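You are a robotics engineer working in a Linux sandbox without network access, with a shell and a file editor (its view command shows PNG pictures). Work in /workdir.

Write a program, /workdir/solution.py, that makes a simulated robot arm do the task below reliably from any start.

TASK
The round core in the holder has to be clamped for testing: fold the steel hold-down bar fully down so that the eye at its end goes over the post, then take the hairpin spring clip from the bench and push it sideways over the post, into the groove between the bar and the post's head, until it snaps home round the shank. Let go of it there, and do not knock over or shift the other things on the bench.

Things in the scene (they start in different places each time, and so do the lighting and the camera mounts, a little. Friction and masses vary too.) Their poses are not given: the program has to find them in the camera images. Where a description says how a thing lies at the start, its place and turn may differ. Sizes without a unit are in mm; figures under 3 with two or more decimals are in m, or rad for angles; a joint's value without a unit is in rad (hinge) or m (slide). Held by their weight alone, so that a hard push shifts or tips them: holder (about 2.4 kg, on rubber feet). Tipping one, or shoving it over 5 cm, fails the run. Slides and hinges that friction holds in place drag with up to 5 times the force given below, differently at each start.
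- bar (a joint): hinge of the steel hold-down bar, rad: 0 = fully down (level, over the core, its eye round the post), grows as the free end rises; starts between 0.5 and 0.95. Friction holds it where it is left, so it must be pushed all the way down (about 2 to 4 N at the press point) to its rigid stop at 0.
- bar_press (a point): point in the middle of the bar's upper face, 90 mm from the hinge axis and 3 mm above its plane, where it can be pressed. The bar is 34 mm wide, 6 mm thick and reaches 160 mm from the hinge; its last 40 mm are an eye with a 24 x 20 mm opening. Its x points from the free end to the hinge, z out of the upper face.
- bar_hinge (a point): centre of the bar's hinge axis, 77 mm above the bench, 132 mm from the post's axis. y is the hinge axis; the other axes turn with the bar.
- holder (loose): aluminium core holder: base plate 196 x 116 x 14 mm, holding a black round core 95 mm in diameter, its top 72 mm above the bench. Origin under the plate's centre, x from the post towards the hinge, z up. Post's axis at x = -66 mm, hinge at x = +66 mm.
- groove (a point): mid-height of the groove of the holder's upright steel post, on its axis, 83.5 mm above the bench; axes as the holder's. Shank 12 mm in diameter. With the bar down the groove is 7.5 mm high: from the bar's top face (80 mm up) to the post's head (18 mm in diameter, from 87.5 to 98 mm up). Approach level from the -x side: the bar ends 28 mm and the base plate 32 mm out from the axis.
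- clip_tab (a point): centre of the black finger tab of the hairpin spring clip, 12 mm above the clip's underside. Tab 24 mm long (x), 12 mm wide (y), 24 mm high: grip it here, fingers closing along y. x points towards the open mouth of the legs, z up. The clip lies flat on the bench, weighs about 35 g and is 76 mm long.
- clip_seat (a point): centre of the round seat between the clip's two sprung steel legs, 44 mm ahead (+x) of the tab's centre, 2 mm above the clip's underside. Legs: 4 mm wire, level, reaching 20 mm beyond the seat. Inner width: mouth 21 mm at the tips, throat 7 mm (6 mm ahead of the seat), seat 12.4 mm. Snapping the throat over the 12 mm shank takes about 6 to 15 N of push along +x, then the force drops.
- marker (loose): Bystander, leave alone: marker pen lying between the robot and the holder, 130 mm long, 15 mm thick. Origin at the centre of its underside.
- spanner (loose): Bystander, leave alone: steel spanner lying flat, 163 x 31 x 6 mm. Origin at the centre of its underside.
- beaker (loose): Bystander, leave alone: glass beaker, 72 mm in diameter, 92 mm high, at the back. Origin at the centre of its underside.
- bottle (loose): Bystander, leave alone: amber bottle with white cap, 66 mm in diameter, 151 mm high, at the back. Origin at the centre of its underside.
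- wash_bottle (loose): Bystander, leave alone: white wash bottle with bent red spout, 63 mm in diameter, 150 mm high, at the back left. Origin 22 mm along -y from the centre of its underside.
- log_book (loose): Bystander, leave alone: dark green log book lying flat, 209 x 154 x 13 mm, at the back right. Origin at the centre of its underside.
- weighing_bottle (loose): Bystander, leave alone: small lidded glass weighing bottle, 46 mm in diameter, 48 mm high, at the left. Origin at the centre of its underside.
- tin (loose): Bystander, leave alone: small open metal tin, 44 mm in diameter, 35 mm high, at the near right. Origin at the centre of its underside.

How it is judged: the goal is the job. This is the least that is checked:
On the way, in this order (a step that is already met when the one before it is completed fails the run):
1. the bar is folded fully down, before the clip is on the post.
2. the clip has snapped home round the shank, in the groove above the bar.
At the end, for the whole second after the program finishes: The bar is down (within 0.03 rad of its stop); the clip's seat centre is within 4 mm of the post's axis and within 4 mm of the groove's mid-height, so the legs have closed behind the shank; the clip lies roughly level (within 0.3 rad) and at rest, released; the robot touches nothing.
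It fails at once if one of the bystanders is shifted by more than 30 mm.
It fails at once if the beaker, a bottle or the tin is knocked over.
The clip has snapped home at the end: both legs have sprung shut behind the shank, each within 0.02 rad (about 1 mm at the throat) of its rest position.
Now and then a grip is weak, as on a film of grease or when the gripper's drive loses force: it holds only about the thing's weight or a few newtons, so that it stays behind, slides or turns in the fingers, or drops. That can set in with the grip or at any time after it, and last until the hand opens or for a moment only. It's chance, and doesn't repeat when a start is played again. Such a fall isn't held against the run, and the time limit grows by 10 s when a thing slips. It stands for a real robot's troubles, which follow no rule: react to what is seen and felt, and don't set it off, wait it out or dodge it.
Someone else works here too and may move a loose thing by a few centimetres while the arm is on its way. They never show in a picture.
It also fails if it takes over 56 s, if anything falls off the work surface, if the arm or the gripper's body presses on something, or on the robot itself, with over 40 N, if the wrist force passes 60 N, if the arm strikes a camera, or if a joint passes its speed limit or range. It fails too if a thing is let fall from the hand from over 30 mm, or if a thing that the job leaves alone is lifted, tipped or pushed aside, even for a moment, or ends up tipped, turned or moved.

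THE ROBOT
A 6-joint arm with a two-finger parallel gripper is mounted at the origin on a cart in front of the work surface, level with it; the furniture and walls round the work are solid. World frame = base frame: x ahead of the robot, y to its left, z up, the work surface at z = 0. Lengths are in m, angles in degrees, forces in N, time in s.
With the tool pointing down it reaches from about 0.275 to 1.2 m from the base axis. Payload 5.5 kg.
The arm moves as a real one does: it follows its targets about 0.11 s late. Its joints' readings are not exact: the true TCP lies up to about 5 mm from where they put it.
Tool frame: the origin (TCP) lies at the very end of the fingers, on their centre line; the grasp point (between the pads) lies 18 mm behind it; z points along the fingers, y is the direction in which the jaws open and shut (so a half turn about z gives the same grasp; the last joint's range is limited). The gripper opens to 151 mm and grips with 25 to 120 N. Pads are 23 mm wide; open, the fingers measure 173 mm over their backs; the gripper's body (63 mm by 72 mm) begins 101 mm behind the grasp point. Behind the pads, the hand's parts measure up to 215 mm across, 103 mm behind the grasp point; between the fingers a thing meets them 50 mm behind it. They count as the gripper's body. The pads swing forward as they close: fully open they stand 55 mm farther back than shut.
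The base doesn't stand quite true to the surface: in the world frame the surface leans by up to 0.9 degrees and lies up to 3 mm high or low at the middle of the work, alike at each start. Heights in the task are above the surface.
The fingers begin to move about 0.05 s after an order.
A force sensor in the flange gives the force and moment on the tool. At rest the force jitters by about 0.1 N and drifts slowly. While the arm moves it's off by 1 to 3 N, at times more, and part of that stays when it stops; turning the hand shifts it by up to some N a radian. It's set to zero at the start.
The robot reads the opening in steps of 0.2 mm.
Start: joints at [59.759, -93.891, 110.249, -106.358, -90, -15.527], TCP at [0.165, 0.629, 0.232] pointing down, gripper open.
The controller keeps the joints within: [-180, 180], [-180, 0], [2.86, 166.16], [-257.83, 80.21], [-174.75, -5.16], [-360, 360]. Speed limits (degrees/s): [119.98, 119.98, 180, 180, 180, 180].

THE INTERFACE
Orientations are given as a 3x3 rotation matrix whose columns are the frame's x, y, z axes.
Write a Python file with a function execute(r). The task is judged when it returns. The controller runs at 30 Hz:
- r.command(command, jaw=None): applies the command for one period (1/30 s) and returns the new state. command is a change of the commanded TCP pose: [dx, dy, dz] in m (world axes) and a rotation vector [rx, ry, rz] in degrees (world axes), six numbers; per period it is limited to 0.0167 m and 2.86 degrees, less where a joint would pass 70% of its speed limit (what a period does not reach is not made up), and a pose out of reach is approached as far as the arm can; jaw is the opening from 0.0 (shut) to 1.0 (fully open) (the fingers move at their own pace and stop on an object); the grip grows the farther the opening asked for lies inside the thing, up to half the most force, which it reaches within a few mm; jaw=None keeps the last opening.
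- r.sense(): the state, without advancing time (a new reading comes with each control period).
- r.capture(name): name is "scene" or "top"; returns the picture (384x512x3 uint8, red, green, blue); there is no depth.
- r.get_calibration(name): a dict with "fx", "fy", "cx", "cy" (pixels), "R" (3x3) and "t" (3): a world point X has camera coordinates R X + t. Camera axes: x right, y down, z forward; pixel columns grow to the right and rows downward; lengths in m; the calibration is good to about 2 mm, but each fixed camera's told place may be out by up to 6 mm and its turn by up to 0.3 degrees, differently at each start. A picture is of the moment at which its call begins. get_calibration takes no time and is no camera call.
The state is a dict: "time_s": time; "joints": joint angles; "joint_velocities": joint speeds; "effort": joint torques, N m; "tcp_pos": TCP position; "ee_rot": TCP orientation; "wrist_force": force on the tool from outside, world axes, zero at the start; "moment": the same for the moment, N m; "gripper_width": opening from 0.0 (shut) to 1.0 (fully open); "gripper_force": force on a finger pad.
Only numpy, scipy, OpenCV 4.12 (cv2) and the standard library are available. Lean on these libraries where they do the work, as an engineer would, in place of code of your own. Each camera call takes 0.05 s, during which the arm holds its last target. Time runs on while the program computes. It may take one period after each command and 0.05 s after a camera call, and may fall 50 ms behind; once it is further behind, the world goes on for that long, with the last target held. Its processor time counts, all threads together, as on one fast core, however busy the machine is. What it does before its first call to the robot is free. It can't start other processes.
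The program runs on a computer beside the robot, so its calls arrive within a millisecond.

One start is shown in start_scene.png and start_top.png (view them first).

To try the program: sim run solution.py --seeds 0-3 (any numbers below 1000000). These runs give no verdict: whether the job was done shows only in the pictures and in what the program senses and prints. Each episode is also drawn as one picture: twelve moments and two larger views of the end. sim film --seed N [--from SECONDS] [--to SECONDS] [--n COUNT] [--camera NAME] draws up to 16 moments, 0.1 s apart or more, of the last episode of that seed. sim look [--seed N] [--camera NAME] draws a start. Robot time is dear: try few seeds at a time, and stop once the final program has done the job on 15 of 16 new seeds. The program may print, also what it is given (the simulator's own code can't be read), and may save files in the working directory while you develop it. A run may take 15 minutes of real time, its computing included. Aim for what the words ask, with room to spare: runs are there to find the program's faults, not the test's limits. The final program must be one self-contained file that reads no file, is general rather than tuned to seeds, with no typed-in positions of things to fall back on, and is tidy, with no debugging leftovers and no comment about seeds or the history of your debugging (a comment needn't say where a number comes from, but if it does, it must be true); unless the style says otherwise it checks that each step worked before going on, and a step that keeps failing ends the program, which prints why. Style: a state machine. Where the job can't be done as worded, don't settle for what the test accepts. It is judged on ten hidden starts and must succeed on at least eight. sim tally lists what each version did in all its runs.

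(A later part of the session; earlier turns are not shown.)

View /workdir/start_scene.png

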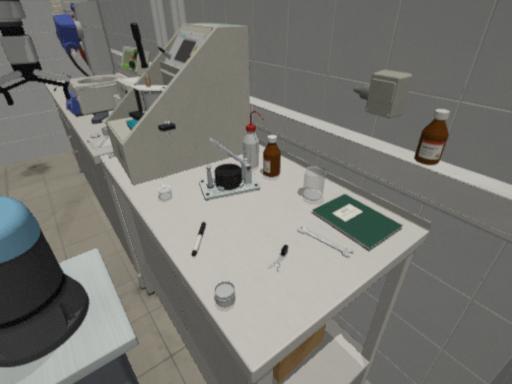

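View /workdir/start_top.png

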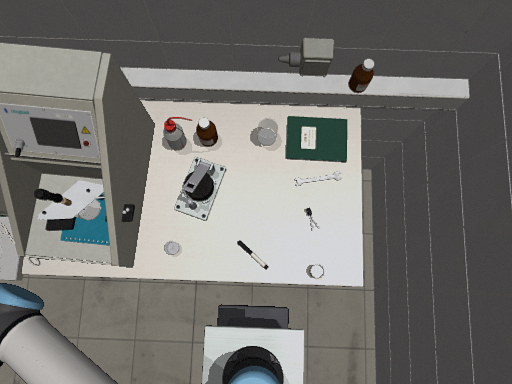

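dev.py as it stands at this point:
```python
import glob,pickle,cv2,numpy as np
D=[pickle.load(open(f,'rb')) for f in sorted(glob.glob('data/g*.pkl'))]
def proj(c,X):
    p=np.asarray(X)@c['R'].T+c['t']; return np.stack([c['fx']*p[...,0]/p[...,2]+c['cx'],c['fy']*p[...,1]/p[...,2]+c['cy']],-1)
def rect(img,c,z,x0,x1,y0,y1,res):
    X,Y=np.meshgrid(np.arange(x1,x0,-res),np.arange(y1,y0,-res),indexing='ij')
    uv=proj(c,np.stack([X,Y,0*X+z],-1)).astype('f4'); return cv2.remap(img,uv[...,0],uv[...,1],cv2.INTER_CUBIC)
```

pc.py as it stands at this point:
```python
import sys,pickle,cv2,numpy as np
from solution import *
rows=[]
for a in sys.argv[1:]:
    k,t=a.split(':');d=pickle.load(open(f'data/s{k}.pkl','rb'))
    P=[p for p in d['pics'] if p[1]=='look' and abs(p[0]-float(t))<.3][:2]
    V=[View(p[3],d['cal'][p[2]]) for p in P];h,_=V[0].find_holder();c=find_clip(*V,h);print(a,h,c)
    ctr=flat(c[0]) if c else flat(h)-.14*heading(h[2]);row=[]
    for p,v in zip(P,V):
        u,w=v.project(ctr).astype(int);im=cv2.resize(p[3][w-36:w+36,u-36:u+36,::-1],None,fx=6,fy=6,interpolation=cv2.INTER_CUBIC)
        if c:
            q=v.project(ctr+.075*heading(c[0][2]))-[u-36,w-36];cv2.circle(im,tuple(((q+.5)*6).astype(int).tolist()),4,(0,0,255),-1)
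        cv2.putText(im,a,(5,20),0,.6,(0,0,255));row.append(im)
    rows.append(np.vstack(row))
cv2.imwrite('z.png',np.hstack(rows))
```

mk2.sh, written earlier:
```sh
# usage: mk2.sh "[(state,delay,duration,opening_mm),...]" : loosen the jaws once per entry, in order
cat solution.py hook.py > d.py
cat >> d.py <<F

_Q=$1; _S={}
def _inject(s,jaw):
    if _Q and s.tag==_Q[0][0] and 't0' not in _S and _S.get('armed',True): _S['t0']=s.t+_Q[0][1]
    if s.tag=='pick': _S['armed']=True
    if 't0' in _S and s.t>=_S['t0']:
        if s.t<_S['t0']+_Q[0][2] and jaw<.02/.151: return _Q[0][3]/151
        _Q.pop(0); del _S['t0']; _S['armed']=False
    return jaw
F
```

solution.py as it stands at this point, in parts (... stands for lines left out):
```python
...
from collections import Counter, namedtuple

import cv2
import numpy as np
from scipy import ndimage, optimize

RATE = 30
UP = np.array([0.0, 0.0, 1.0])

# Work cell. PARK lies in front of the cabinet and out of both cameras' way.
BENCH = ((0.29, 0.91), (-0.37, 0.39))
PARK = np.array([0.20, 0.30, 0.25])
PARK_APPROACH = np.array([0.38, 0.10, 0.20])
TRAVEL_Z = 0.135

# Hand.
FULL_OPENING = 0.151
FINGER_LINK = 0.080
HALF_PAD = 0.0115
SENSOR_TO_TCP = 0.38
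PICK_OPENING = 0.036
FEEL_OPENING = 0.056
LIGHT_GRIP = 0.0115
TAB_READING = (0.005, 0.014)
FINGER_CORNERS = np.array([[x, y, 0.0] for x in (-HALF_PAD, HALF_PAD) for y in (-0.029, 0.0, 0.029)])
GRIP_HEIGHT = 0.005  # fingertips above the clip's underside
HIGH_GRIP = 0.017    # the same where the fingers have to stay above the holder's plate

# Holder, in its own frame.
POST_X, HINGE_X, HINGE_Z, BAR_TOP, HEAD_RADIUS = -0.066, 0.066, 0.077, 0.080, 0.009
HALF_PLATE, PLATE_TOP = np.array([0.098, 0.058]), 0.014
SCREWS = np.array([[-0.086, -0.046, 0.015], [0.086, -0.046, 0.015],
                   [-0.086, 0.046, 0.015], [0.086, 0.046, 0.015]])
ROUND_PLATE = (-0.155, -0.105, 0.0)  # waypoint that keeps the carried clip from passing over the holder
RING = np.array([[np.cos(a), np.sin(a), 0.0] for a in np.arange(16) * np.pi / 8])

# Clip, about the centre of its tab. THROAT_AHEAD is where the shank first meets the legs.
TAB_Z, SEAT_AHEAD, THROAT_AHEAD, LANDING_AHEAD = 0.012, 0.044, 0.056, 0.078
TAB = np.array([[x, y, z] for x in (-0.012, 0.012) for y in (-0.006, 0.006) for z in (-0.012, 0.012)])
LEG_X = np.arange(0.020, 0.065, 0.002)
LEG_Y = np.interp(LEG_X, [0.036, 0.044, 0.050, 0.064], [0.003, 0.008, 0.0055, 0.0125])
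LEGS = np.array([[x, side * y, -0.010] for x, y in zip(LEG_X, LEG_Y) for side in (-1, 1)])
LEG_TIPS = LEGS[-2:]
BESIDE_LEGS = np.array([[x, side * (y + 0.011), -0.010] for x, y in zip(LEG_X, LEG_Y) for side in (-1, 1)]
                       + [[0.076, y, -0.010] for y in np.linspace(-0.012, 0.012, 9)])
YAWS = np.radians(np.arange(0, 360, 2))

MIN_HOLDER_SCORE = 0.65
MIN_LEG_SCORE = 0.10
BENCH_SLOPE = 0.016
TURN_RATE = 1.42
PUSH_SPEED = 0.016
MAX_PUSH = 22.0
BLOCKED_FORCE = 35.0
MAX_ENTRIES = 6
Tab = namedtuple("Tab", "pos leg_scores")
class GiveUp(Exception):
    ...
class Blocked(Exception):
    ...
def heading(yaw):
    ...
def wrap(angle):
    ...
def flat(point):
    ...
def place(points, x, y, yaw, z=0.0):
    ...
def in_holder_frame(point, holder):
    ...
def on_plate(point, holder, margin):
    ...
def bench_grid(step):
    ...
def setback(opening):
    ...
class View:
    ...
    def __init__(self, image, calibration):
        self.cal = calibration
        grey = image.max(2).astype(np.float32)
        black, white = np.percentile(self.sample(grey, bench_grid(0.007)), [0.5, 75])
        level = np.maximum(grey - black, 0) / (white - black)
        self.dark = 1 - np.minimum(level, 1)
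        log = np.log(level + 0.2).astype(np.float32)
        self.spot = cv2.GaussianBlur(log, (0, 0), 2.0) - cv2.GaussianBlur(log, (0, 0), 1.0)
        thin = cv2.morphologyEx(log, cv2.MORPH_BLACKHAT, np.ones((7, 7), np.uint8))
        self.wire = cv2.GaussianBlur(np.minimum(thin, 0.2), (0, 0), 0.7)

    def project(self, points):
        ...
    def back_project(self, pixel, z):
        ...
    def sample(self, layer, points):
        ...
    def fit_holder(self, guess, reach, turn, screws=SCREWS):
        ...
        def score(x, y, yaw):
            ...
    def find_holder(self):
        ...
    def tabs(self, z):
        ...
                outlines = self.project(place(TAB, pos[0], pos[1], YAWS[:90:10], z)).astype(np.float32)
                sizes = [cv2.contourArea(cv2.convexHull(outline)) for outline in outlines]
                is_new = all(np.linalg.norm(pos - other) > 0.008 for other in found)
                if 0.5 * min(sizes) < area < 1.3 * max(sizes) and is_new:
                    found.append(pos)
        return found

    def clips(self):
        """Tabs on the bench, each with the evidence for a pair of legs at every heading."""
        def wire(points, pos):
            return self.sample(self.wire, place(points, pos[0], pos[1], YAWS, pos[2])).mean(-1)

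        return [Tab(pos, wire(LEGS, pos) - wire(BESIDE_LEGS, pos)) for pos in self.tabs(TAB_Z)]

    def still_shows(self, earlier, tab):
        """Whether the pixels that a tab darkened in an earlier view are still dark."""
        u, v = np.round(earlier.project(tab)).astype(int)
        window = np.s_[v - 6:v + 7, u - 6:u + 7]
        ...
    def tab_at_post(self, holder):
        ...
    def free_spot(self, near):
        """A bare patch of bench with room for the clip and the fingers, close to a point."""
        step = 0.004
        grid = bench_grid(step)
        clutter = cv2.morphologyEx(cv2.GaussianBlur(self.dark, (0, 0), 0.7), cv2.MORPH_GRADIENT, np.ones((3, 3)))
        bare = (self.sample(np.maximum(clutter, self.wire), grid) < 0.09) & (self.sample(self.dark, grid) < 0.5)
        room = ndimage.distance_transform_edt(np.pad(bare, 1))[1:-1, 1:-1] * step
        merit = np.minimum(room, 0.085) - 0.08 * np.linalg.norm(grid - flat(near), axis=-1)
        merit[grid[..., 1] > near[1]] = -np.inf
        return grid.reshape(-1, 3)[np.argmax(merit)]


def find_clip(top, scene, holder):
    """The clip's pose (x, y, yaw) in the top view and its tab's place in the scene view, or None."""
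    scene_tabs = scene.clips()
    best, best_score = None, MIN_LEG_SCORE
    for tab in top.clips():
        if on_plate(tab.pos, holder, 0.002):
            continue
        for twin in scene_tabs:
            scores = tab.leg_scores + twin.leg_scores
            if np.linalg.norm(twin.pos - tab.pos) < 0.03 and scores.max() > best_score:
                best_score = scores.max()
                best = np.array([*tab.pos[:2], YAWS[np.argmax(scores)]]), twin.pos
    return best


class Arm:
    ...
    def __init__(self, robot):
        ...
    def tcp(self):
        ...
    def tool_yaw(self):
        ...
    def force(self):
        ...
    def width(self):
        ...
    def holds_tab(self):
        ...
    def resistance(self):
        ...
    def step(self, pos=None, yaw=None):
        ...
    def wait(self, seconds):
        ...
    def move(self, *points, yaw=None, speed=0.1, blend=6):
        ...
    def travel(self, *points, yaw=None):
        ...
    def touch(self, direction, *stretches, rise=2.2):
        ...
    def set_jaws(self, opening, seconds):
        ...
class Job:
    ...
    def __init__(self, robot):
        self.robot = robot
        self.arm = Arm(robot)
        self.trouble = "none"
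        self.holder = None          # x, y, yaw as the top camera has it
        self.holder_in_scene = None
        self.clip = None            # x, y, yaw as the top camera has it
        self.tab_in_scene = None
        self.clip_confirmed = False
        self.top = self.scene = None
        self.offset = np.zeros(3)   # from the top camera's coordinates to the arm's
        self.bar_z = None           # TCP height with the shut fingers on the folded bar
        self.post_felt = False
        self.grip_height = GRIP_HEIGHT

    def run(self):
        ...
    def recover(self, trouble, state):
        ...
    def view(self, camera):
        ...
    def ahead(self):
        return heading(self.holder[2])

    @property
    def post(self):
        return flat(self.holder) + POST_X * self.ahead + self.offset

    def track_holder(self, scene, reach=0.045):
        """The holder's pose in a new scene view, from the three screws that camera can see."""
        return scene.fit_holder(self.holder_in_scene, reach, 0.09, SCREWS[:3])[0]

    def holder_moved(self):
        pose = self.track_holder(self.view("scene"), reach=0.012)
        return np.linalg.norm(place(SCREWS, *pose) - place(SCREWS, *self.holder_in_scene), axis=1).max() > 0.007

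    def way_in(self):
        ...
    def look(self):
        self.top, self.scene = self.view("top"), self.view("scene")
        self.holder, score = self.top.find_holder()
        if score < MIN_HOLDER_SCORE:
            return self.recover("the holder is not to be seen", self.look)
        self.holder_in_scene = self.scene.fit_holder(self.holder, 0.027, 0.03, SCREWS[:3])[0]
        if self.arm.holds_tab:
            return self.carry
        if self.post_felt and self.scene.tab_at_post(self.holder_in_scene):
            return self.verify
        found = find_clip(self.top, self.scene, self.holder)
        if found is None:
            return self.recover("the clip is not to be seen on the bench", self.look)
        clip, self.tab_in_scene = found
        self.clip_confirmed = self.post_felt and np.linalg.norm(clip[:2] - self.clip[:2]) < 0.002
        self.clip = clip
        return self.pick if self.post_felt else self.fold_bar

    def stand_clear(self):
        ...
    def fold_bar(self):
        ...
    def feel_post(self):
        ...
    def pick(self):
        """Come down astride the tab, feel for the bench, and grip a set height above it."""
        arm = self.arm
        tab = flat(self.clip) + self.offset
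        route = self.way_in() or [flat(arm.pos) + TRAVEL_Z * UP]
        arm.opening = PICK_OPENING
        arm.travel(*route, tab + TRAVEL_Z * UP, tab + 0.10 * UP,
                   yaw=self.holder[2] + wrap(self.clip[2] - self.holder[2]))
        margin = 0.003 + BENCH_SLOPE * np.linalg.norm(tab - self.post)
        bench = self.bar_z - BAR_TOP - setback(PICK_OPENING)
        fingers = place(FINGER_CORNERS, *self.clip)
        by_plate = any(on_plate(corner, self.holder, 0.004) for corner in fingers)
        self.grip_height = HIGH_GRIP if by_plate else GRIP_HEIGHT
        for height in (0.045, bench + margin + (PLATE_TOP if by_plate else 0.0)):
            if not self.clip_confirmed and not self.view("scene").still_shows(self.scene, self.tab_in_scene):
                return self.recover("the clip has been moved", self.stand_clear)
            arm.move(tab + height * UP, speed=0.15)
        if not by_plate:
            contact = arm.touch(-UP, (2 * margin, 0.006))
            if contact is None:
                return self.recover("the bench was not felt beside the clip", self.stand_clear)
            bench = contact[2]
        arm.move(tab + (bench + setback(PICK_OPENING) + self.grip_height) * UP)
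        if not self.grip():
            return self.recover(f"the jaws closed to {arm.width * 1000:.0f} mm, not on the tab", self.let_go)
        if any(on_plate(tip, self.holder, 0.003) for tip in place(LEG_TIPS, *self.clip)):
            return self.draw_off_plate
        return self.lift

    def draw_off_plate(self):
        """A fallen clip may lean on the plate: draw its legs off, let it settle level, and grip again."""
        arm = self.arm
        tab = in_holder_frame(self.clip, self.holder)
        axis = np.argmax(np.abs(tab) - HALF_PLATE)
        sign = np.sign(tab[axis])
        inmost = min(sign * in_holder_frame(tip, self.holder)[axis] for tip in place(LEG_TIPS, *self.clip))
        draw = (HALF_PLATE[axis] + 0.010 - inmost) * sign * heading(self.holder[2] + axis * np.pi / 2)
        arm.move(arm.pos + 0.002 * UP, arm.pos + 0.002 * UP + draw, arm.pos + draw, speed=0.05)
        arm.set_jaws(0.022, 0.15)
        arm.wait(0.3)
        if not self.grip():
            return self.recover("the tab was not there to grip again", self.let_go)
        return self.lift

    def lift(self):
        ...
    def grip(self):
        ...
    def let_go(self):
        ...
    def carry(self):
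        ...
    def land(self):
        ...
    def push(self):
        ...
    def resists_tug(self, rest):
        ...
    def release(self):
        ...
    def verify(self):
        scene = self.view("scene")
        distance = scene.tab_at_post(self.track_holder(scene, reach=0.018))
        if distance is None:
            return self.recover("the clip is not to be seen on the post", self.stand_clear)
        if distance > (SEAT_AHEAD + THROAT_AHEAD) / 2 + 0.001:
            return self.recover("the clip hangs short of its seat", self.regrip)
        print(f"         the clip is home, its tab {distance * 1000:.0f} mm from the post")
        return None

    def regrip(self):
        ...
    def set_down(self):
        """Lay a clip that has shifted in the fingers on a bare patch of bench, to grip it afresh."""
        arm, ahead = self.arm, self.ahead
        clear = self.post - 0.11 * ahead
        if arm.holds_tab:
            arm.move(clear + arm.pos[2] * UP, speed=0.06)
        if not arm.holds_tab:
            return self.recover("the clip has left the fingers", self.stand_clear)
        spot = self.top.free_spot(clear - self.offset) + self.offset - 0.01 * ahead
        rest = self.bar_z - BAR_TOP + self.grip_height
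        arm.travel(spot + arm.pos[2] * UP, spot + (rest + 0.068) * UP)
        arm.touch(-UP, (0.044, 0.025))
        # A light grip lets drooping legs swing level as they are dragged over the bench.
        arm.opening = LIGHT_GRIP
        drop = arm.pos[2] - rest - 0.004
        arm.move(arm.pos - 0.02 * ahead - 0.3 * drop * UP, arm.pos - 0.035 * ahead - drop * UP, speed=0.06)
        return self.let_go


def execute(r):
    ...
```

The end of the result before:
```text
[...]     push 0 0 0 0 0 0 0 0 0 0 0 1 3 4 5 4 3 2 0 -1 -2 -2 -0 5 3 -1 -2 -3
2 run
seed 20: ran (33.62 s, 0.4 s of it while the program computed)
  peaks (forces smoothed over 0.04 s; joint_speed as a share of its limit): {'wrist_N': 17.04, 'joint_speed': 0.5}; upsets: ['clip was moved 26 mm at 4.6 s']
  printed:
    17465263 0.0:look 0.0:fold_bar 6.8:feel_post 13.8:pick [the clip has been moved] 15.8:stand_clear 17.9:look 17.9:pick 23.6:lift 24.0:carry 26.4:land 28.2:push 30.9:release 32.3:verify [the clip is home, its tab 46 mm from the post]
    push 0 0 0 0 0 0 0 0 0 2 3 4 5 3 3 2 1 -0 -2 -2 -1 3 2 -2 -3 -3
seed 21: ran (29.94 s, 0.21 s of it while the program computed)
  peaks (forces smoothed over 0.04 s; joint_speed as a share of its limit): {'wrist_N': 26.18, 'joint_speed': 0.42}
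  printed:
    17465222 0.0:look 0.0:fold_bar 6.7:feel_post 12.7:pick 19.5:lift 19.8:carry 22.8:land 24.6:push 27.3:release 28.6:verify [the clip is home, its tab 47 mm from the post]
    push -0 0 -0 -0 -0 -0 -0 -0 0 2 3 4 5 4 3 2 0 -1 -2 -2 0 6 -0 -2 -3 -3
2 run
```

```bash
cd /workdir; cat > mk3.sh <<'E'
cat solution.py hook.py > d.py
cat >> d.py <<F

_g=Job.grip
def _grip(s):
    Job.grip=_g; a=s.arm; ax=heading(a.yaw+np.pi/2); a.move(a.pos+.006*UP)
    def turn(sg):
        for _ in range(30): a.state=s.robot.command([0,0,0,*(sg*ax*$1/30)],jaw=a.opening/FULL_OPENING)
        a.wait(.2)
    turn(-1); ok=_g(s); a.move(a.pos+.06*UP); turn(1); return ok
Job.grip=_grip
F
E
sh mk3.sh 30; sim run d.py --seeds 22 | grep -v drawn; sh mk3.sh 58; sim run d.py --seeds 21 | grep -v drawn; sh mk2.sh "[('push',1.0,3.5,11.92)]"; sim run d.py --seeds 23-24 | grep -v drawn
cat solution.py hook.py > d.py; echo "FINGER_CORNERS=np.array([[x,y,0] for x in np.arange(-.6,.6,.04) for y in np.arange(-.6,.6,.04)])" >> d.py;  sim run d.py --seeds 25 | grep -v drawn
```

```text
seed 22: ran (49.85 s, 0.27 s of it while the program computed)
  peaks (forces smoothed over 0.04 s; joint_speed as a share of its limit): {'wrist_N': 21.56, 'joint_speed': 0.5}
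  printed:
    17556931 0.0:look 0.0:fold_bar 6.7:feel_post 13.4:pick 21.8:lift 22.2:carry 24.1:land [the legs did not meet the bar at their height] 26.3:set_down 31.0:let_go 31.5:stand_clear 34.0:look 34.0:pick 40.3:lift 40.7:carry 42.5:land 44.3:push 47.1:release 48.5:verify [the clip is home, its tab 45 mm from the post]
    push 0 0 0 0 0 0 0 0 0 0 2 3 4 5 4 3 2 1 -1 -2 -2 -0 5 3 -1 -2 -3
1 run
seed 21: stopped at 19.95 s: the arm or the gripper's body pressed on something with over 40 N (arm wrist2 on trunking_c0) (19.95 s, 0.11 s of it while the program computed)
  peaks (forces smoothed over 0.04 s; joint_speed as a share of its limit): {'wrist_N': 26.29, 'joint_speed': 0.42}
  printed:
    17667474 0.0:look 0.0:fold_bar 6.6:feel_post 12.6:pick
1 run
seed 23: ran (20.39 s, 0.41 s of it while the program computed)
  peaks (forces smoothed over 0.04 s; joint_speed as a share of its limit): {'wrist_N': 16.72, 'joint_speed': 0.5}; upsets: ['clip was moved 27 mm at 2.7 s']
  printed:
    17725952 0.0:look 0.0:fold_bar 6.8:feel_post 13.4:pick [the clip has been moved] 16.1:stand_clear 18.2:look [the clip is not to be seen on the bench] 18.2:look [the clip is not to be seen on the bench] 18.2:look [the clip is not to be seen on the bench] 18.2:look [the clip is not to be seen on the bench] 18.2:look [the clip is not to be seen on the bench] [Giving up: 'look' keeps coming round; last trouble: the clip is not to be seen on the bench]
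seed 24: ran (50.94 s, 0.38 s of it while the program computed)
  peaks (forces smoothed over 0.04 s; joint_speed as a share of its limit): {'wrist_N': 19.16, 'joint_speed': 0.49}; upsets: ['clip was moved 35 mm at 8.7 s']
  printed:
    17725773 0.0:look 0.0:fold_bar 6.5:feel_post 13.0:pick [the clip has been moved] 14.4:stand_clear 16.4:look 16.4:pick 22.2:lift 22.6:carry 24.4:land 26.2:push [the clip did not snap home (push 2.8 N)] 28.7:set_down 33.9:let_go 34.3:stand_clear 36.4:look 36.4:pick 41.7:lift 42.0:carry 43.6:land 45.4:push 48.2:release 49.5:verify [the clip is home, its tab 45 mm from the post]
    push 0 0 0 0 0 0 0 0 0 0 0 2 3 3 3 3 3 3 3 3 3 3 0 0 0 0 0 0 0 0 0 0 -0 0 0 0 0 0 0 0 0 0 0 0 0 0 0 3 4 4 3 3 2 1 -1 -2 -2 -1 4 2 -1 -3 -3
2 run
seed 25: ran (26.52 s, 0.19 s of it while the program computed)
  peaks (forces smoothed over 0.04 s; joint_speed as a share of its limit): {'wrist_N': 16.96, 'joint_speed': 0.45}
  printed:
    17873064 0.0:look 0.0:fold_bar 6.7:feel_post 14.0:pick 17.1:lift 17.5:carry 19.2:land 21.0:push 23.8:release 25.2:verify [the clip is home, its tab 46 mm from the post]
    push 0 0 0 0 0 0 -0 0 -0 0 0 1 3 4 4 4 3 2 0 -1 -2 -2 -0 4 3 -1 -2 -3
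1 run
```

```bash
cd /workdir; python3 -c "
import pickle
from solution import *
np.set_printoptions(precision=3,suppress=True)
d=pickle.load(open('data/s17725952.pkl','rb'));P=[p for p in d['pics'] if p[1]=='look'][:4]
for p in P:
  v=View(p[3],d['cal'][p[2]]);print(p[2],[(t.pos[:2],round(float(t.leg_scores.max()),3)) for t in v.clips()])
cv2.imwrite('z.png',cv2.resize(np.vstack([np.hstack([p[3][90:330,120:420,::-1] for p in P[i:i+2]]) for i in(0,2)]),None,fx=2.6,fy=2.6,interpolation=cv2.INTER_CUBIC))"
```

View /workdir/z.png

```text
top [(array([0.782, 0.266]), 0.063), (array([0.62, 0.03]), 0.046), (array([ 0.564, -0.102]), 0.108), (array([0.544, 0.035]), 0.088)]
scene [(array([0.741, 0.142]), 0.095), (array([0.41 , 0.049]), 0.134), (array([ 0.563, -0.095]), 0.086)]
top [(array([0.781, 0.27 ]), 0.049), (array([ 0.584, -0.085]), 0.064)]
scene [(array([0.685, 0.153]), 0.055), (array([0.41 , 0.049]), 0.135), (array([ 0.584, -0.078]), 0.056)]
```

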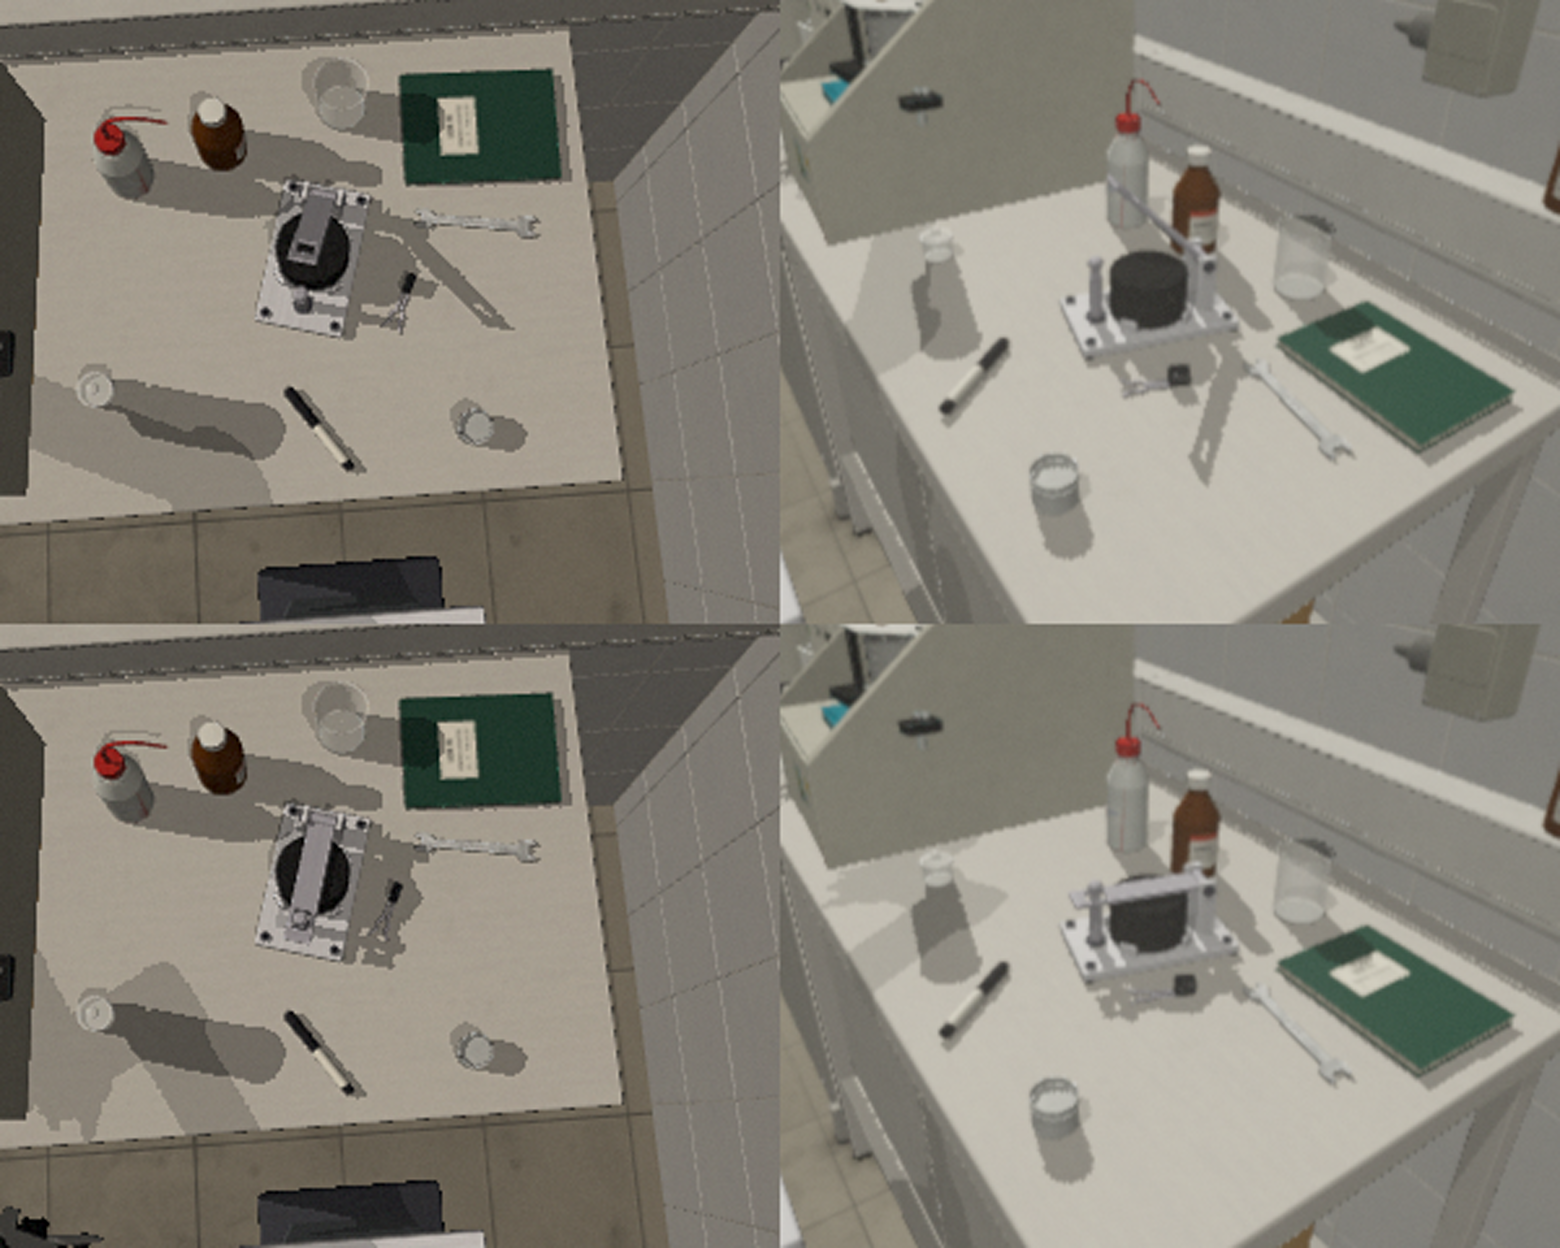

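```bash
cd /workdir; python3 - <<'E'
s=open('solution.py').read()
def rep(a,b):
    global s
    assert s.count(a)==1,a
    s=s.replace(a,b)
rep('''    def clips(self):
        """Tabs on the bench, each with the evidence for a pair of legs at every heading."""''','''    def outline_match(self, tab):
        """Overlap (0 to 1) of the dark blob at this place with the tab's outline, for every heading."""
        centre = self.project(tab)
        dark = cv2.getRectSubPix(self.dark, (23, 23), tuple(centre.tolist()))
        u, v = np.meshgrid(np.arange(-11, 12), np.arange(-11, 12))
        # A box's outline is bounded by three pairs of lines, each parallel to one of its projected edges.
        edges = self.project(place(np.diag(TAB[-1]), tab[0], tab[1], YAWS, tab[2])) - centre
        normals = edges[..., ::-1] * [1, -1] / np.linalg.norm(edges, axis=-1, keepdims=True)
        extents = np.abs(normals @ edges.transpose(0, 2, 1)).sum(-1, keepdims=True)
        depth = (extents - np.abs(normals @ np.stack([u.ravel(), v.ravel()]))).min(1)
        model, near = np.clip(0.5 + depth / 1.5, 0, 1), depth.max(0) > -2
        black = np.percentile(dark[9:14, 9:14], 70)
        ground = min(np.percentile(dark.ravel()[near & (depth.max(0) < 0)], 60), black - 0.25)
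        blob = np.clip((dark.ravel() - ground) / (black - ground) * 1.6 - 0.3, 0, 1) * near
        return np.minimum(model, blob).sum(1) / np.maximum(model, blob).sum(1)

    def clips(self):
        """Tabs on the bench, each with the evidence of its outline and its legs for every heading."""''')
rep("return [Tab(pos, wire(LEGS, pos) - wire(BESIDE_LEGS, pos)) for pos in self.tabs(TAB_Z)]",
"""return [Tab(pos, OUTLINE_WEIGHT * self.outline_match(pos) + wire(LEGS, pos) - wire(BESIDE_LEGS, pos))
                for pos in self.tabs(TAB_Z)]""")
s=s.replace("leg_scores","scores").replace("MIN_LEG_SCORE = 0.10","OUTLINE_WEIGHT = 0.4\nMIN_CLIP_SCORE = 0.55").replace("MIN_LEG_SCORE","MIN_CLIP_SCORE")
open('solution.py','w').write(s)
E
cat > t4.py <<'E'
from dev import D
from solution import *
import glob,pickle
np.set_printoptions(precision=3,suppress=True)
S=[('g%d'%i,d['top'][0],d['scene'][0],dict(top=d['top_cal'],scene=d['scene_cal'])) for i,d in enumerate(D)]
for f in sorted(glob.glob('data/s*.pkl')):
    d=pickle.load(open(f,'rb'));P=[p for p in d['pics'] if p[1]=='look']
    seen=set()
    for a,b in zip(P[::2],P[1::2]):
        if round(a[0]) in seen or (a[0]==0 and f<'data/s172'): continue
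        seen.add(round(a[0]));S.append((f[6:-4]+':%.1f'%a[0],a[3],b[3],d['cal']))
R=[]
for n,a,b,c in S:
    v=View(a,c['top']);s=View(b,c['scene']);h,sc=v.find_holder();sc_=s.clips()
    P=sorted([(x.scores+y.scores,x.pos,y.pos) for x in v.clips() for y in sc_ if np.linalg.norm(x.pos-y.pos)<.03 and not on_plate(x.pos,h,.002)],key=lambda p:-p[0].max())
    if not P: print(n,'none');continue
    q,p,p2=P[0];k=q.argmax();opp=np.roll(q,-k)[45:135].max()
    R.append((q.max(),'%s hs %.2f score %.2f flip-margin %.3f %s yaw %d iou %.2f %.2f others %s'%(n,sc,q.max(),q.max()-opp,p[:2],2*k,v.outline_match(p)[k],s.outline_match(p2)[k],[(round(float(o[0].max()),2),o[1][:2]) for o in P[1:2]])))
R.sort();print(len(R));[print(r[1]) for i,r in enumerate(R) if i<14 or not r[1].endswith('[]')]
E
python3 t4.py
```

```text
Traceback (most recent call last):
  File "/workdir/t4.py", line 14, in <module>
    v=View(a,c['top']);s=View(b,c['scene']);h,sc=v.find_holder();sc_=s.clips()
                                                                     ~~~~~~~^^
  File "/workdir/solution.py", line 209, in clips
    return [Tab(pos, OUTLINE_WEIGHT * self.outline_match(pos) + wire(LEGS, pos) - wire(BESIDE_LEGS, pos))
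                                      ~~~~~~~~~~~~~~~~~~^^^^^
  File "/workdir/solution.py", line 191, in outline_match
    dark = cv2.getRectSubPix(self.dark, (23, 23), tuple(centre.tolist()))
cv2.error: OpenCV(4.12.0) /io/opencv/modules/imgproc/src/samplers.cpp:420: error: (-210:Unsupported format or combination of formats) Unsupported combination of input and output formats in function 'getRectSubPix'
```

```bash
cd /workdir; sed -i 's|level = np.maximum(grey - black, 0) / (white - black)|level = (np.maximum(grey - black, 0) / (white - black)).astype(np.float32)|; s|log = np.log(level + 0.2).astype(np.float32)|log = np.log(level + 0.2)|' solution.py; python3 t4.py
```

```text
57
16935838:36.4 hs 0.83 score 0.72 flip-margin 0.117 [0.409 0.194] yaw 342 iou 0.75 0.77 others []
17725952:18.2 hs 0.83 score 0.73 flip-margin 0.089 [ 0.584 -0.085] yaw 156 iou 0.78 0.80 others []
17229864:30.1 hs 0.83 score 0.74 flip-margin 0.114 [0.477 0.153] yaw 344 iou 0.78 0.77 others []
17465263:0.0 hs 0.84 score 0.75 flip-margin 0.035 [ 0.447 -0.116] yaw 240 iou 0.71 0.77 others [(0.54, array([0.815, 0.11 ]))]
16935966:39.9 hs 0.86 score 0.75 flip-margin 0.137 [0.39  0.205] yaw 358 iou 0.78 0.76 others []
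17465263:17.9 hs 0.84 score 0.75 flip-margin 0.013 [ 0.425 -0.1  ] yaw 64 iou 0.77 0.78 others [(0.51, array([0.81 , 0.107]))]
17060622:26.8 hs 0.85 score 0.76 flip-margin 0.074 [0.403 0.126] yaw 14 iou 0.80 0.78 others []
16935966:29.1 hs 0.86 score 0.76 flip-margin 0.126 [0.394 0.22 ] yaw 340 iou 0.77 0.80 others []
17725773:0.0 hs 0.80 score 0.78 flip-margin 0.166 [ 0.452 -0.082] yaw 26 iou 0.83 0.72 others []
16935838:25.7 hs 0.83 score 0.78 flip-margin 0.173 [0.398 0.195] yaw 346 iou 0.78 0.75 others []
17229596:24.1 hs 0.86 score 0.80 flip-margin 0.152 [0.479 0.021] yaw 354 iou 0.81 0.81 others []
17060623:41.8 hs 0.84 score 0.80 flip-margin 0.182 [0.46  0.026] yaw 344 iou 0.77 0.73 others []
17725773:16.4 hs 0.81 score 0.80 flip-margin 0.201 [ 0.42  -0.096] yaw 28 iou 0.80 0.73 others []
g4 hs 0.83 score 0.81 flip-margin 0.234 [ 0.548 -0.33 ] yaw 78 iou 0.66 0.75 others [(0.6, array([ 0.54 , -0.353]))]
g5 hs 0.84 score 0.89 flip-margin 0.291 [ 0.561 -0.055] yaw 286 iou 0.85 0.73 others [(0.37, array([0.775, 0.278]))]
g3 hs 0.83 score 0.90 flip-margin 0.229 [ 0.587 -0.238] yaw 34 iou 0.81 0.86 others [(0.4, array([0.798, 0.288]))]
16513678:48.5 hs 0.84 score 0.91 flip-margin 0.237 [0.388 0.12 ] yaw 344 iou 0.88 0.81 others [(0.31, array([0.779, 0.276]))]
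```

```bash
cd /workdir; python3 pc.py 17465263:0 17465263:17.9 17725952:18.2 17725773:0
```

View /workdir/z.png

```text
17465263:0 [0.58085405 0.10124728 0.0207526 ] (array([ 0.44651525, -0.11598542,  4.1887902 ]), array([ 0.44947394, -0.10730293,  0.012     ]))
17465263:17.9 [0.58085459 0.10124417 0.02070641] (array([ 0.42498142, -0.09971744,  1.11701072]), array([ 0.42701887, -0.09304949,  0.012     ]))
17725952:18.2 [ 0.60833619  0.02059325 -0.27560889] (array([ 0.5836606 , -0.08536392,  2.72271363]), array([ 0.58356464, -0.07845047,  0.012     ]))
17725773:0 [ 0.52456712  0.17286987 -0.00114898] (array([ 0.45183354, -0.08160405,  0.45378561]), array([ 0.45122349, -0.09094305,  0.012     ]))
```

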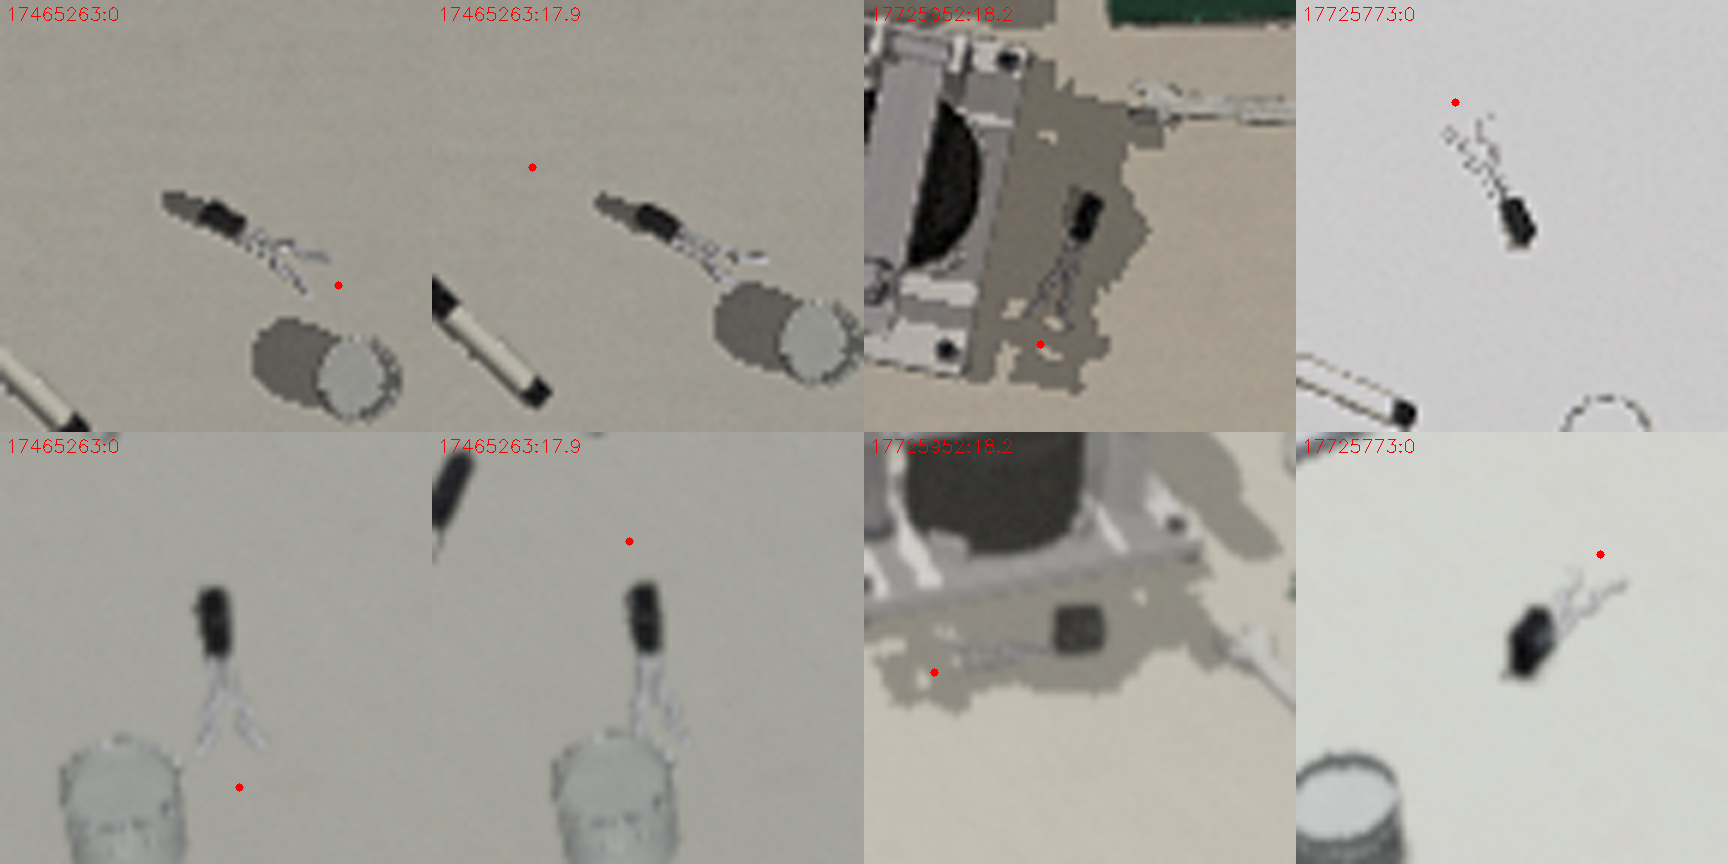

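```bash
cd /workdir; cat > t5.py <<'E'
exec(open('t4.py').read().split('R=[]')[0])
import solution as so
C=[]
for n,a,b,c in S:
    v=View(a,c['top']);s=View(b,c['scene']);h,sc=v.find_holder();cl,tw=find_clip(v,s,h)
    k=int(round(np.degrees(cl[2])/2))
    if n=='17465263:17.9': k=(k+90)%180
    L=[]
    for w,im,p in((v,a,np.r_[cl[:2],.012]),(s,b,tw)):
        g=im.max(2).astype('f4');bl,wh=np.percentile(w.sample(g,bench_grid(.007)),[.5,75]);lg=np.log(np.maximum(g-bl,0)/(wh-bl)+.2).astype('f4')
        L.append((w,lg,p,w.outline_match(p)))
    C.append((n,k,L))
K=lambda n:np.ones((n,n),'u1')
bh=lambda l,n:cv2.morphologyEx(l,cv2.MORPH_BLACKHAT,K(n));th=lambda l,n:cv2.morphologyEx(l,cv2.MORPH_TOPHAT,K(n))
F={'bh7':lambda l:bh(l,7),'max5':lambda l:np.maximum(bh(l,5),th(l,5)),'sum5':lambda l:bh(l,5)+th(l,5),'sum3':lambda l:bh(l,3)+th(l,3),'max7':lambda l:np.maximum(bh(l,7),th(l,7)),'med5':lambda l:2*np.abs(l-cv2.medianBlur(l,5))}
for name,f in F.items():
  for x0,mask in((.02,0),(.02,1),(.032,1)):
    out=[]
    for n,k,L in C:
        q=0
        for w,lg,p,o in L:
            W=np.minimum(f(lg),.2)
            if mask: W=W*(cv2.dilate(w.dark,K(3))<.75)
            W=cv2.GaussianBlur(W,(0,0),.7)
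            q=q+.4*o+w.sample(W,place(LEGS[LEGS[:,0]>=x0],p[0],p[1],YAWS,p[2])).mean(-1)-w.sample(W,place(BESIDE_LEGS[BESIDE_LEGS[:,0]>=x0],p[0],p[1],YAWS,p[2])).mean(-1)
        r=np.roll(q,45-k);out.append((r[:90].max()-r[90:].max(),2*abs(r[:90].argmax()-45),r.max()))
    out=np.array(out);print(name,x0,mask,np.sort(out[:,0])[:5],out[:,1].max(),out[:,2].min().round(2))
E
python3 t5.py
```

```text
bh7 0.02 0 [-0.013  0.035  0.074  0.079  0.089] 4.0 0.72
bh7 0.02 1 [0.055 0.092 0.092 0.097 0.1  ] 14.0 0.73
bh7 0.032 1 [0.057 0.062 0.082 0.088 0.112] 16.0 0.69
max5 0.02 0 [0.073 0.091 0.104 0.108 0.111] 6.0 0.72
max5 0.02 1 [0.088 0.098 0.103 0.116 0.129] 6.0 0.71
max5 0.032 1 [0.064 0.067 0.081 0.095 0.128] 10.0 0.67
sum5 0.02 0 [0.087 0.098 0.103 0.106 0.116] 6.0 0.73
sum5 0.02 1 [0.09  0.097 0.105 0.133 0.133] 6.0 0.72
sum5 0.032 1 [0.065 0.072 0.074 0.098 0.132] 8.0 0.67
sum3 0.02 0 [0.09  0.118 0.118 0.12  0.12 ] 6.0 0.72
sum3 0.02 1 [0.095 0.107 0.12  0.13  0.13 ] 6.0 0.73
sum3 0.032 1 [0.067 0.076 0.109 0.112 0.12 ] 6.0 0.69
max7 0.02 0 [0.06  0.063 0.064 0.071 0.073] 6.0 0.69
max7 0.02 1 [0.071 0.077 0.091 0.098 0.113] 20.0 0.7
max7 0.032 1 [0.034 0.06  0.069 0.088 0.091] 22.0 0.67
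med5 0.02 0 [0.032 0.07  0.077 0.084 0.089] 6.0 0.71
med5 0.02 1 [0.066 0.082 0.086 0.093 0.095] 6.0 0.7
med5 0.032 1 [0.063 0.07  0.078 0.081 0.095] 8.0 0.68
```

```bash
cd /workdir; python3 - <<'E'
s=open('solution.py').read()
def rep(a,b):
    global s
    assert s.count(a)==1,a
    s=s.replace(a,b)
rep("thin = cv2.morphologyEx(log, cv2.MORPH_BLACKHAT, np.ones((7, 7), np.uint8))",
"thin = cv2.morphologyEx(log, cv2.MORPH_CLOSE, SQUARE) - cv2.morphologyEx(log, cv2.MORPH_OPEN, SQUARE)")
rep("cv2.MORPH_GRADIENT, np.ones((3, 3)))","cv2.MORPH_GRADIENT, SQUARE)")
rep("UP = np.array([0.0, 0.0, 1.0])\n","UP = np.array([0.0, 0.0, 1.0])\nSQUARE = np.ones((3, 3), np.uint8)\n")
rep("MIN_CLIP_SCORE = 0.55","MIN_CLIP_SCORE = 0.60")
rep("PICK_OPENING = 0.036","PICK_OPENING = 0.032")
a=s.index("FINGER_CORNERS = ");b=s.index("GRIP_HEIGHT = 0.005");s=s[:a]+s[b:]
rep("HIGH_GRIP = 0.017    # the same where the fingers have to stay above the holder's plate\n","")
rep("HALF_PLATE, PLATE_TOP = np.array([0.098, 0.058]), 0.014","HALF_PLATE = np.array([0.098, 0.058])")
a=s.index("        fingers = place(FINGER");b=s.index("        if not self.grip():\n            return self.recover(f\"the jaws closed")
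s=s[:a]+'''        for height in (0.045, bench + 0.020):
            if not self.clip_confirmed and not self.view("scene").still_shows(self.scene, self.tab_in_scene):
                self.clip_doubted = True
                return self.recover("the clip has been moved", self.stand_clear)
            arm.move(tab + height * UP, speed=0.15)
        contact = arm.touch(-UP, (0.020 - margin, 0.009), (2 * margin, 0.007))
        if contact is None:
            return self.recover("the bench was not felt beside the clip", self.stand_clear)
        if contact[2] < bench + margin:
            bench, self.grip_height = contact[2], GRIP_HEIGHT
        else:  # A finger stands on something low, such as the holder's plate: grip just above that.
            self.grip_height = contact[2] - bench + 0.001
        arm.move(tab + (bench + setback(PICK_OPENING) + self.grip_height) * UP)
'''+s[b:]
rep("        self.clip_confirmed = self.post_felt and np.linalg.norm(clip[:2] - self.clip[:2]) < 0.002\n        self.clip = clip\n",
"""        # If the clip was thought moved but lies where it did, the hand had only hidden it.
        self.clip_confirmed = self.clip_doubted and np.linalg.norm(clip[:2] - self.clip[:2]) < 0.002
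        self.clip, self.clip_doubted = clip, False
""")
rep("        self.clip_confirmed = False\n","        self.clip_doubted = self.clip_confirmed = False\n")
rep('''        arm.travel(spot + arm.pos[2] * UP, spot + (rest + 0.068) * UP)
''','''        corner = spot - ((spot - clear) @ ahead) * ahead
        height = (arm.pos[2] + 0.02) * UP
        arm.travel(clear + height, corner + height, spot + height, spot + (rest + 0.068) * UP)
''')
rep("(SEAT_AHEAD + THROAT_AHEAD) / 2 + 0.001","(SEAT_AHEAD + THROAT_AHEAD) / 2 + 0.002")
open('solution.py','w').write(s)
E
python3 t4.py | head -24; cat > t6.py <<'E'
from solution import *
import glob,pickle
np.set_printoptions(precision=3,suppress=True)
rng=np.random.default_rng(0);A=[];M=[];rooms=[]
for f in sorted(glob.glob('data/s*.pkl')):
    d=pickle.load(open(f,'rb'));P=d['pics'];c=d['cal'];t=View(P[0][3],c['top']);h,_=t.find_holder();s0=View(P[1][3],c['scene']);hs=s0.fit_holder(h,.027,.03,SCREWS[:3])[0]
    rooms.append(in_holder_frame(t.free_spot(flat(h)-.176*heading(h[2])),h))
    r0=s0.sample(s0.spot,place(SCREWS[:3],*hs))
    for p in [p for p in P if p[1]=='fold_bar'][:1]+[p for p in P if p[1]=='carry'][:1]:
        s=View(p[3],c['scene'])
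        def dev(g,reach): return np.linalg.norm(place(SCREWS,*s.fit_holder(g,reach,.09,SCREWS[:3])[0])-place(SCREWS,*g),axis=1).max()
        A.append([dev(hs,.012),dev(hs,.045),*np.sort(s.sample(s.spot,place(SCREWS[:3],*hs))/r0)])
        for _ in range(4):
            a=rng.uniform(0,6.3);g=hs+np.r_[rng.uniform(.015,.04)*heading(a)[:2],rng.uniform(-.15,.15)];M.append([dev(g,.012),dev(g,.045)])
A=np.array(A);M=np.array(M);print(len(A),A.max(0),A.min(0),(M<.007).mean(0),np.sort(A[:,1])[-5:]);print(np.array(rooms).T)
E
python3 t6.py
```

```text
57
16935838:36.4 hs 0.83 score 0.72 flip-margin 0.118 [0.409 0.194] yaw 340 iou 0.74 0.76 others []
17229864:30.1 hs 0.83 score 0.74 flip-margin 0.120 [0.477 0.153] yaw 346 iou 0.78 0.77 others []
17465222:0.0 hs 0.84 score 0.75 flip-margin 0.174 [ 0.509 -0.245] yaw 178 iou 0.67 0.71 others []
17667474:0.0 hs 0.84 score 0.75 flip-margin 0.176 [ 0.509 -0.245] yaw 178 iou 0.67 0.71 others []
16935966:39.9 hs 0.86 score 0.76 flip-margin 0.147 [0.39  0.205] yaw 2 iou 0.78 0.75 others []
17465263:0.0 hs 0.84 score 0.76 flip-margin 0.120 [ 0.447 -0.116] yaw 240 iou 0.71 0.77 others [(0.48, array([0.815, 0.11 ]))]
17229596:24.1 hs 0.86 score 0.77 flip-margin 0.118 [0.479 0.021] yaw 356 iou 0.82 0.80 others []
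16935966:29.1 hs 0.86 score 0.78 flip-margin 0.143 [0.394 0.22 ] yaw 340 iou 0.77 0.80 others []
17465263:17.9 hs 0.84 score 0.78 flip-margin 0.090 [ 0.425 -0.1  ] yaw 238 iou 0.75 0.76 others [(0.46, array([0.81 , 0.107]))]
17725952:18.2 hs 0.83 score 0.78 flip-margin 0.152 [ 0.584 -0.085] yaw 152 iou 0.78 0.80 others []
g4 hs 0.83 score 0.79 flip-margin 0.210 [ 0.548 -0.33 ] yaw 78 iou 0.66 0.75 others [(0.54, array([ 0.54 , -0.353]))]
17060622:26.8 hs 0.85 score 0.79 flip-margin 0.143 [0.403 0.126] yaw 16 iou 0.79 0.78 others []
17725773:0.0 hs 0.80 score 0.80 flip-margin 0.181 [ 0.452 -0.082] yaw 26 iou 0.83 0.72 others []
16220081:16.5 hs 0.82 score 0.80 flip-margin 0.179 [ 0.488 -0.162] yaw 264 iou 0.78 0.68 others []
g5 hs 0.84 score 0.87 flip-margin 0.265 [ 0.561 -0.055] yaw 286 iou 0.85 0.73 others [(0.39, array([0.775, 0.278]))]
16513678:48.5 hs 0.84 score 0.88 flip-margin 0.207 [0.388 0.12 ] yaw 344 iou 0.88 0.81 others [(0.3, array([0.779, 0.276]))]
g3 hs 0.83 score 0.88 flip-margin 0.215 [ 0.587 -0.238] yaw 34 iou 0.81 0.86 others [(0.4, array([0.798, 0.288]))]
56 [0.005 0.005 1.063 1.185 1.461] [0.    0.    0.763 0.794 0.855] [0.013 0.   ] [0.003 0.003 0.004 0.004 0.005]
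[[-0.187 -0.254 -0.106 -0.134 -0.189 -0.217 -0.134 -0.192 -0.027 -0.175
  -0.197 -0.198 -0.134 -0.192 -0.18  -0.016 -0.151 -0.192 -0.194 -0.192
  -0.186 -0.071 -0.197 -0.038 -0.128 -0.197  0.034 -0.16   0.014]
 [-0.076 -0.029 -0.17  -0.14  -0.002 -0.009 -0.143 -0.059 -0.153 -0.166
  -0.008 -0.018 -0.143 -0.059 -0.003 -0.15  -0.13  -0.006 -0.042 -0.005
  -0.052 -0.144 -0.037 -0.146 -0.281 -0.037 -0.147 -0.135 -0.302]]
```

```bash
cd /workdir; python3 - <<'E'
s=open('solution.py').read()
def rep(a,b):
    global s
    assert s.count(a)==1,a
    s=s.replace(a,b)
rep('self.view("scene"), reach=0.012)','self.view("scene"), reach=0.045)')
rep("scene, reach=0.045):","scene, reach):")
rep(".max() > 0.007",".max() > 0.008")
open('solution.py','w').write(s)
E
sh mk3.sh 60; sim run d.py --seeds 6 | grep -v drawn
sh mk2.sh "[('push',2.25,9,11.97)]"; sim run d.py --seeds 23 | grep -v drawn
cat solution.py hook.py > d.py; cat >> d.py <<'E'

_v=Job.verify; _h=Job.holder_moved
def verify(s): Job.verify=_v; return s.regrip
def _hm(s):
    if s.post_felt: Job.holder_moved=_h; return True
    return _h(s)
Job.verify=verify; Job.holder_moved=_hm
E
sim run d.py --seeds 26 | grep -v drawn
```

```text
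seed 6: ran (66.56 s, 0.33 s of it while the program computed)
  peaks (forces smoothed over 0.04 s; joint_speed as a share of its limit): {'wrist_N': 24.1, 'joint_speed': 0.52}
  printed:
    18183355 0.0:look 0.0:fold_bar 6.7:feel_post 13.4:pick 23.1:lift 23.5:carry 25.1:land [the legs did not meet the bar at their height] 27.3:set_down 31.0:let_go 31.4:stand_clear 33.3:look 33.3:pick 40.0:lift 40.3:carry 41.5:land [the legs did not meet the bar at their height] 42.7:set_down 47.8:let_go 48.2:stand_clear 50.4:look 50.4:pick 57.2:lift 57.6:carry 59.2:land 61.0:push 63.9:release 65.2:verify [the clip is home, its tab 46 mm from the post]
    push 0 0 -0 0 0 0 0 -0 0 0 0 1 3 4 5 3 3 2 0 -1 -2 -2 -0 4 2 -1 -2 -3
1 run
seed 23: ran (43.35 s, 0.47 s of it while the program computed)
  peaks (forces smoothed over 0.04 s; joint_speed as a share of its limit): {'wrist_N': 16.79, 'joint_speed': 0.56}; upsets: ['clip was moved 27 mm at 2.8 s']
  printed:
    18384962 0.0:look 0.0:fold_bar 6.9:feel_post 13.6:pick [the clip has been moved] 16.2:stand_clear 18.3:look 18.3:pick 25.4:lift 25.8:carry 28.8:land 30.5:push [the clip did not snap home (push 4.6 N)] 33.3:set_down 39.0:let_go 39.4:stand_clear 41.8:look 41.8:verify [the clip is home, its tab 45 mm from the post]
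    push 0 0 0 0 0 0 0 0 0 0 2 3 4 5 4 3 2 0 -1 -2 -2 0 2 2 2 2 2
1 run
seed 26: ran (40.69 s, 0.26 s of it while the program computed)
  peaks (forces smoothed over 0.04 s; joint_speed as a share of its limit): {'wrist_N': 21.2, 'joint_speed': 0.64}
  printed:
    18517520 0.0:look 0.0:fold_bar 6.9:feel_post 13.4:pick 19.8:lift 20.2:carry [the holder has been moved] 22.2:stand_clear 24.0:look 24.0:carry 25.8:land 27.6:push 30.4:release 31.7:verify 31.7:regrip 34.6:land 36.0:push 38.0:release 39.3:verify [the clip is home, its tab 42 mm from the post]
    push 0 -0 -0 0 -0 -0 0 -0 -0 0 2 4 5 4 4 3 2 -0 -1 -2 -2 1 6 0 -2 -3 -3 0 -0 0 0 0 0 0 -0 0 0 0 0 0 2 3 5 4 3 3 2 0 -1 -2 -1 1 9 1 -2 -3 -4
1 run
```

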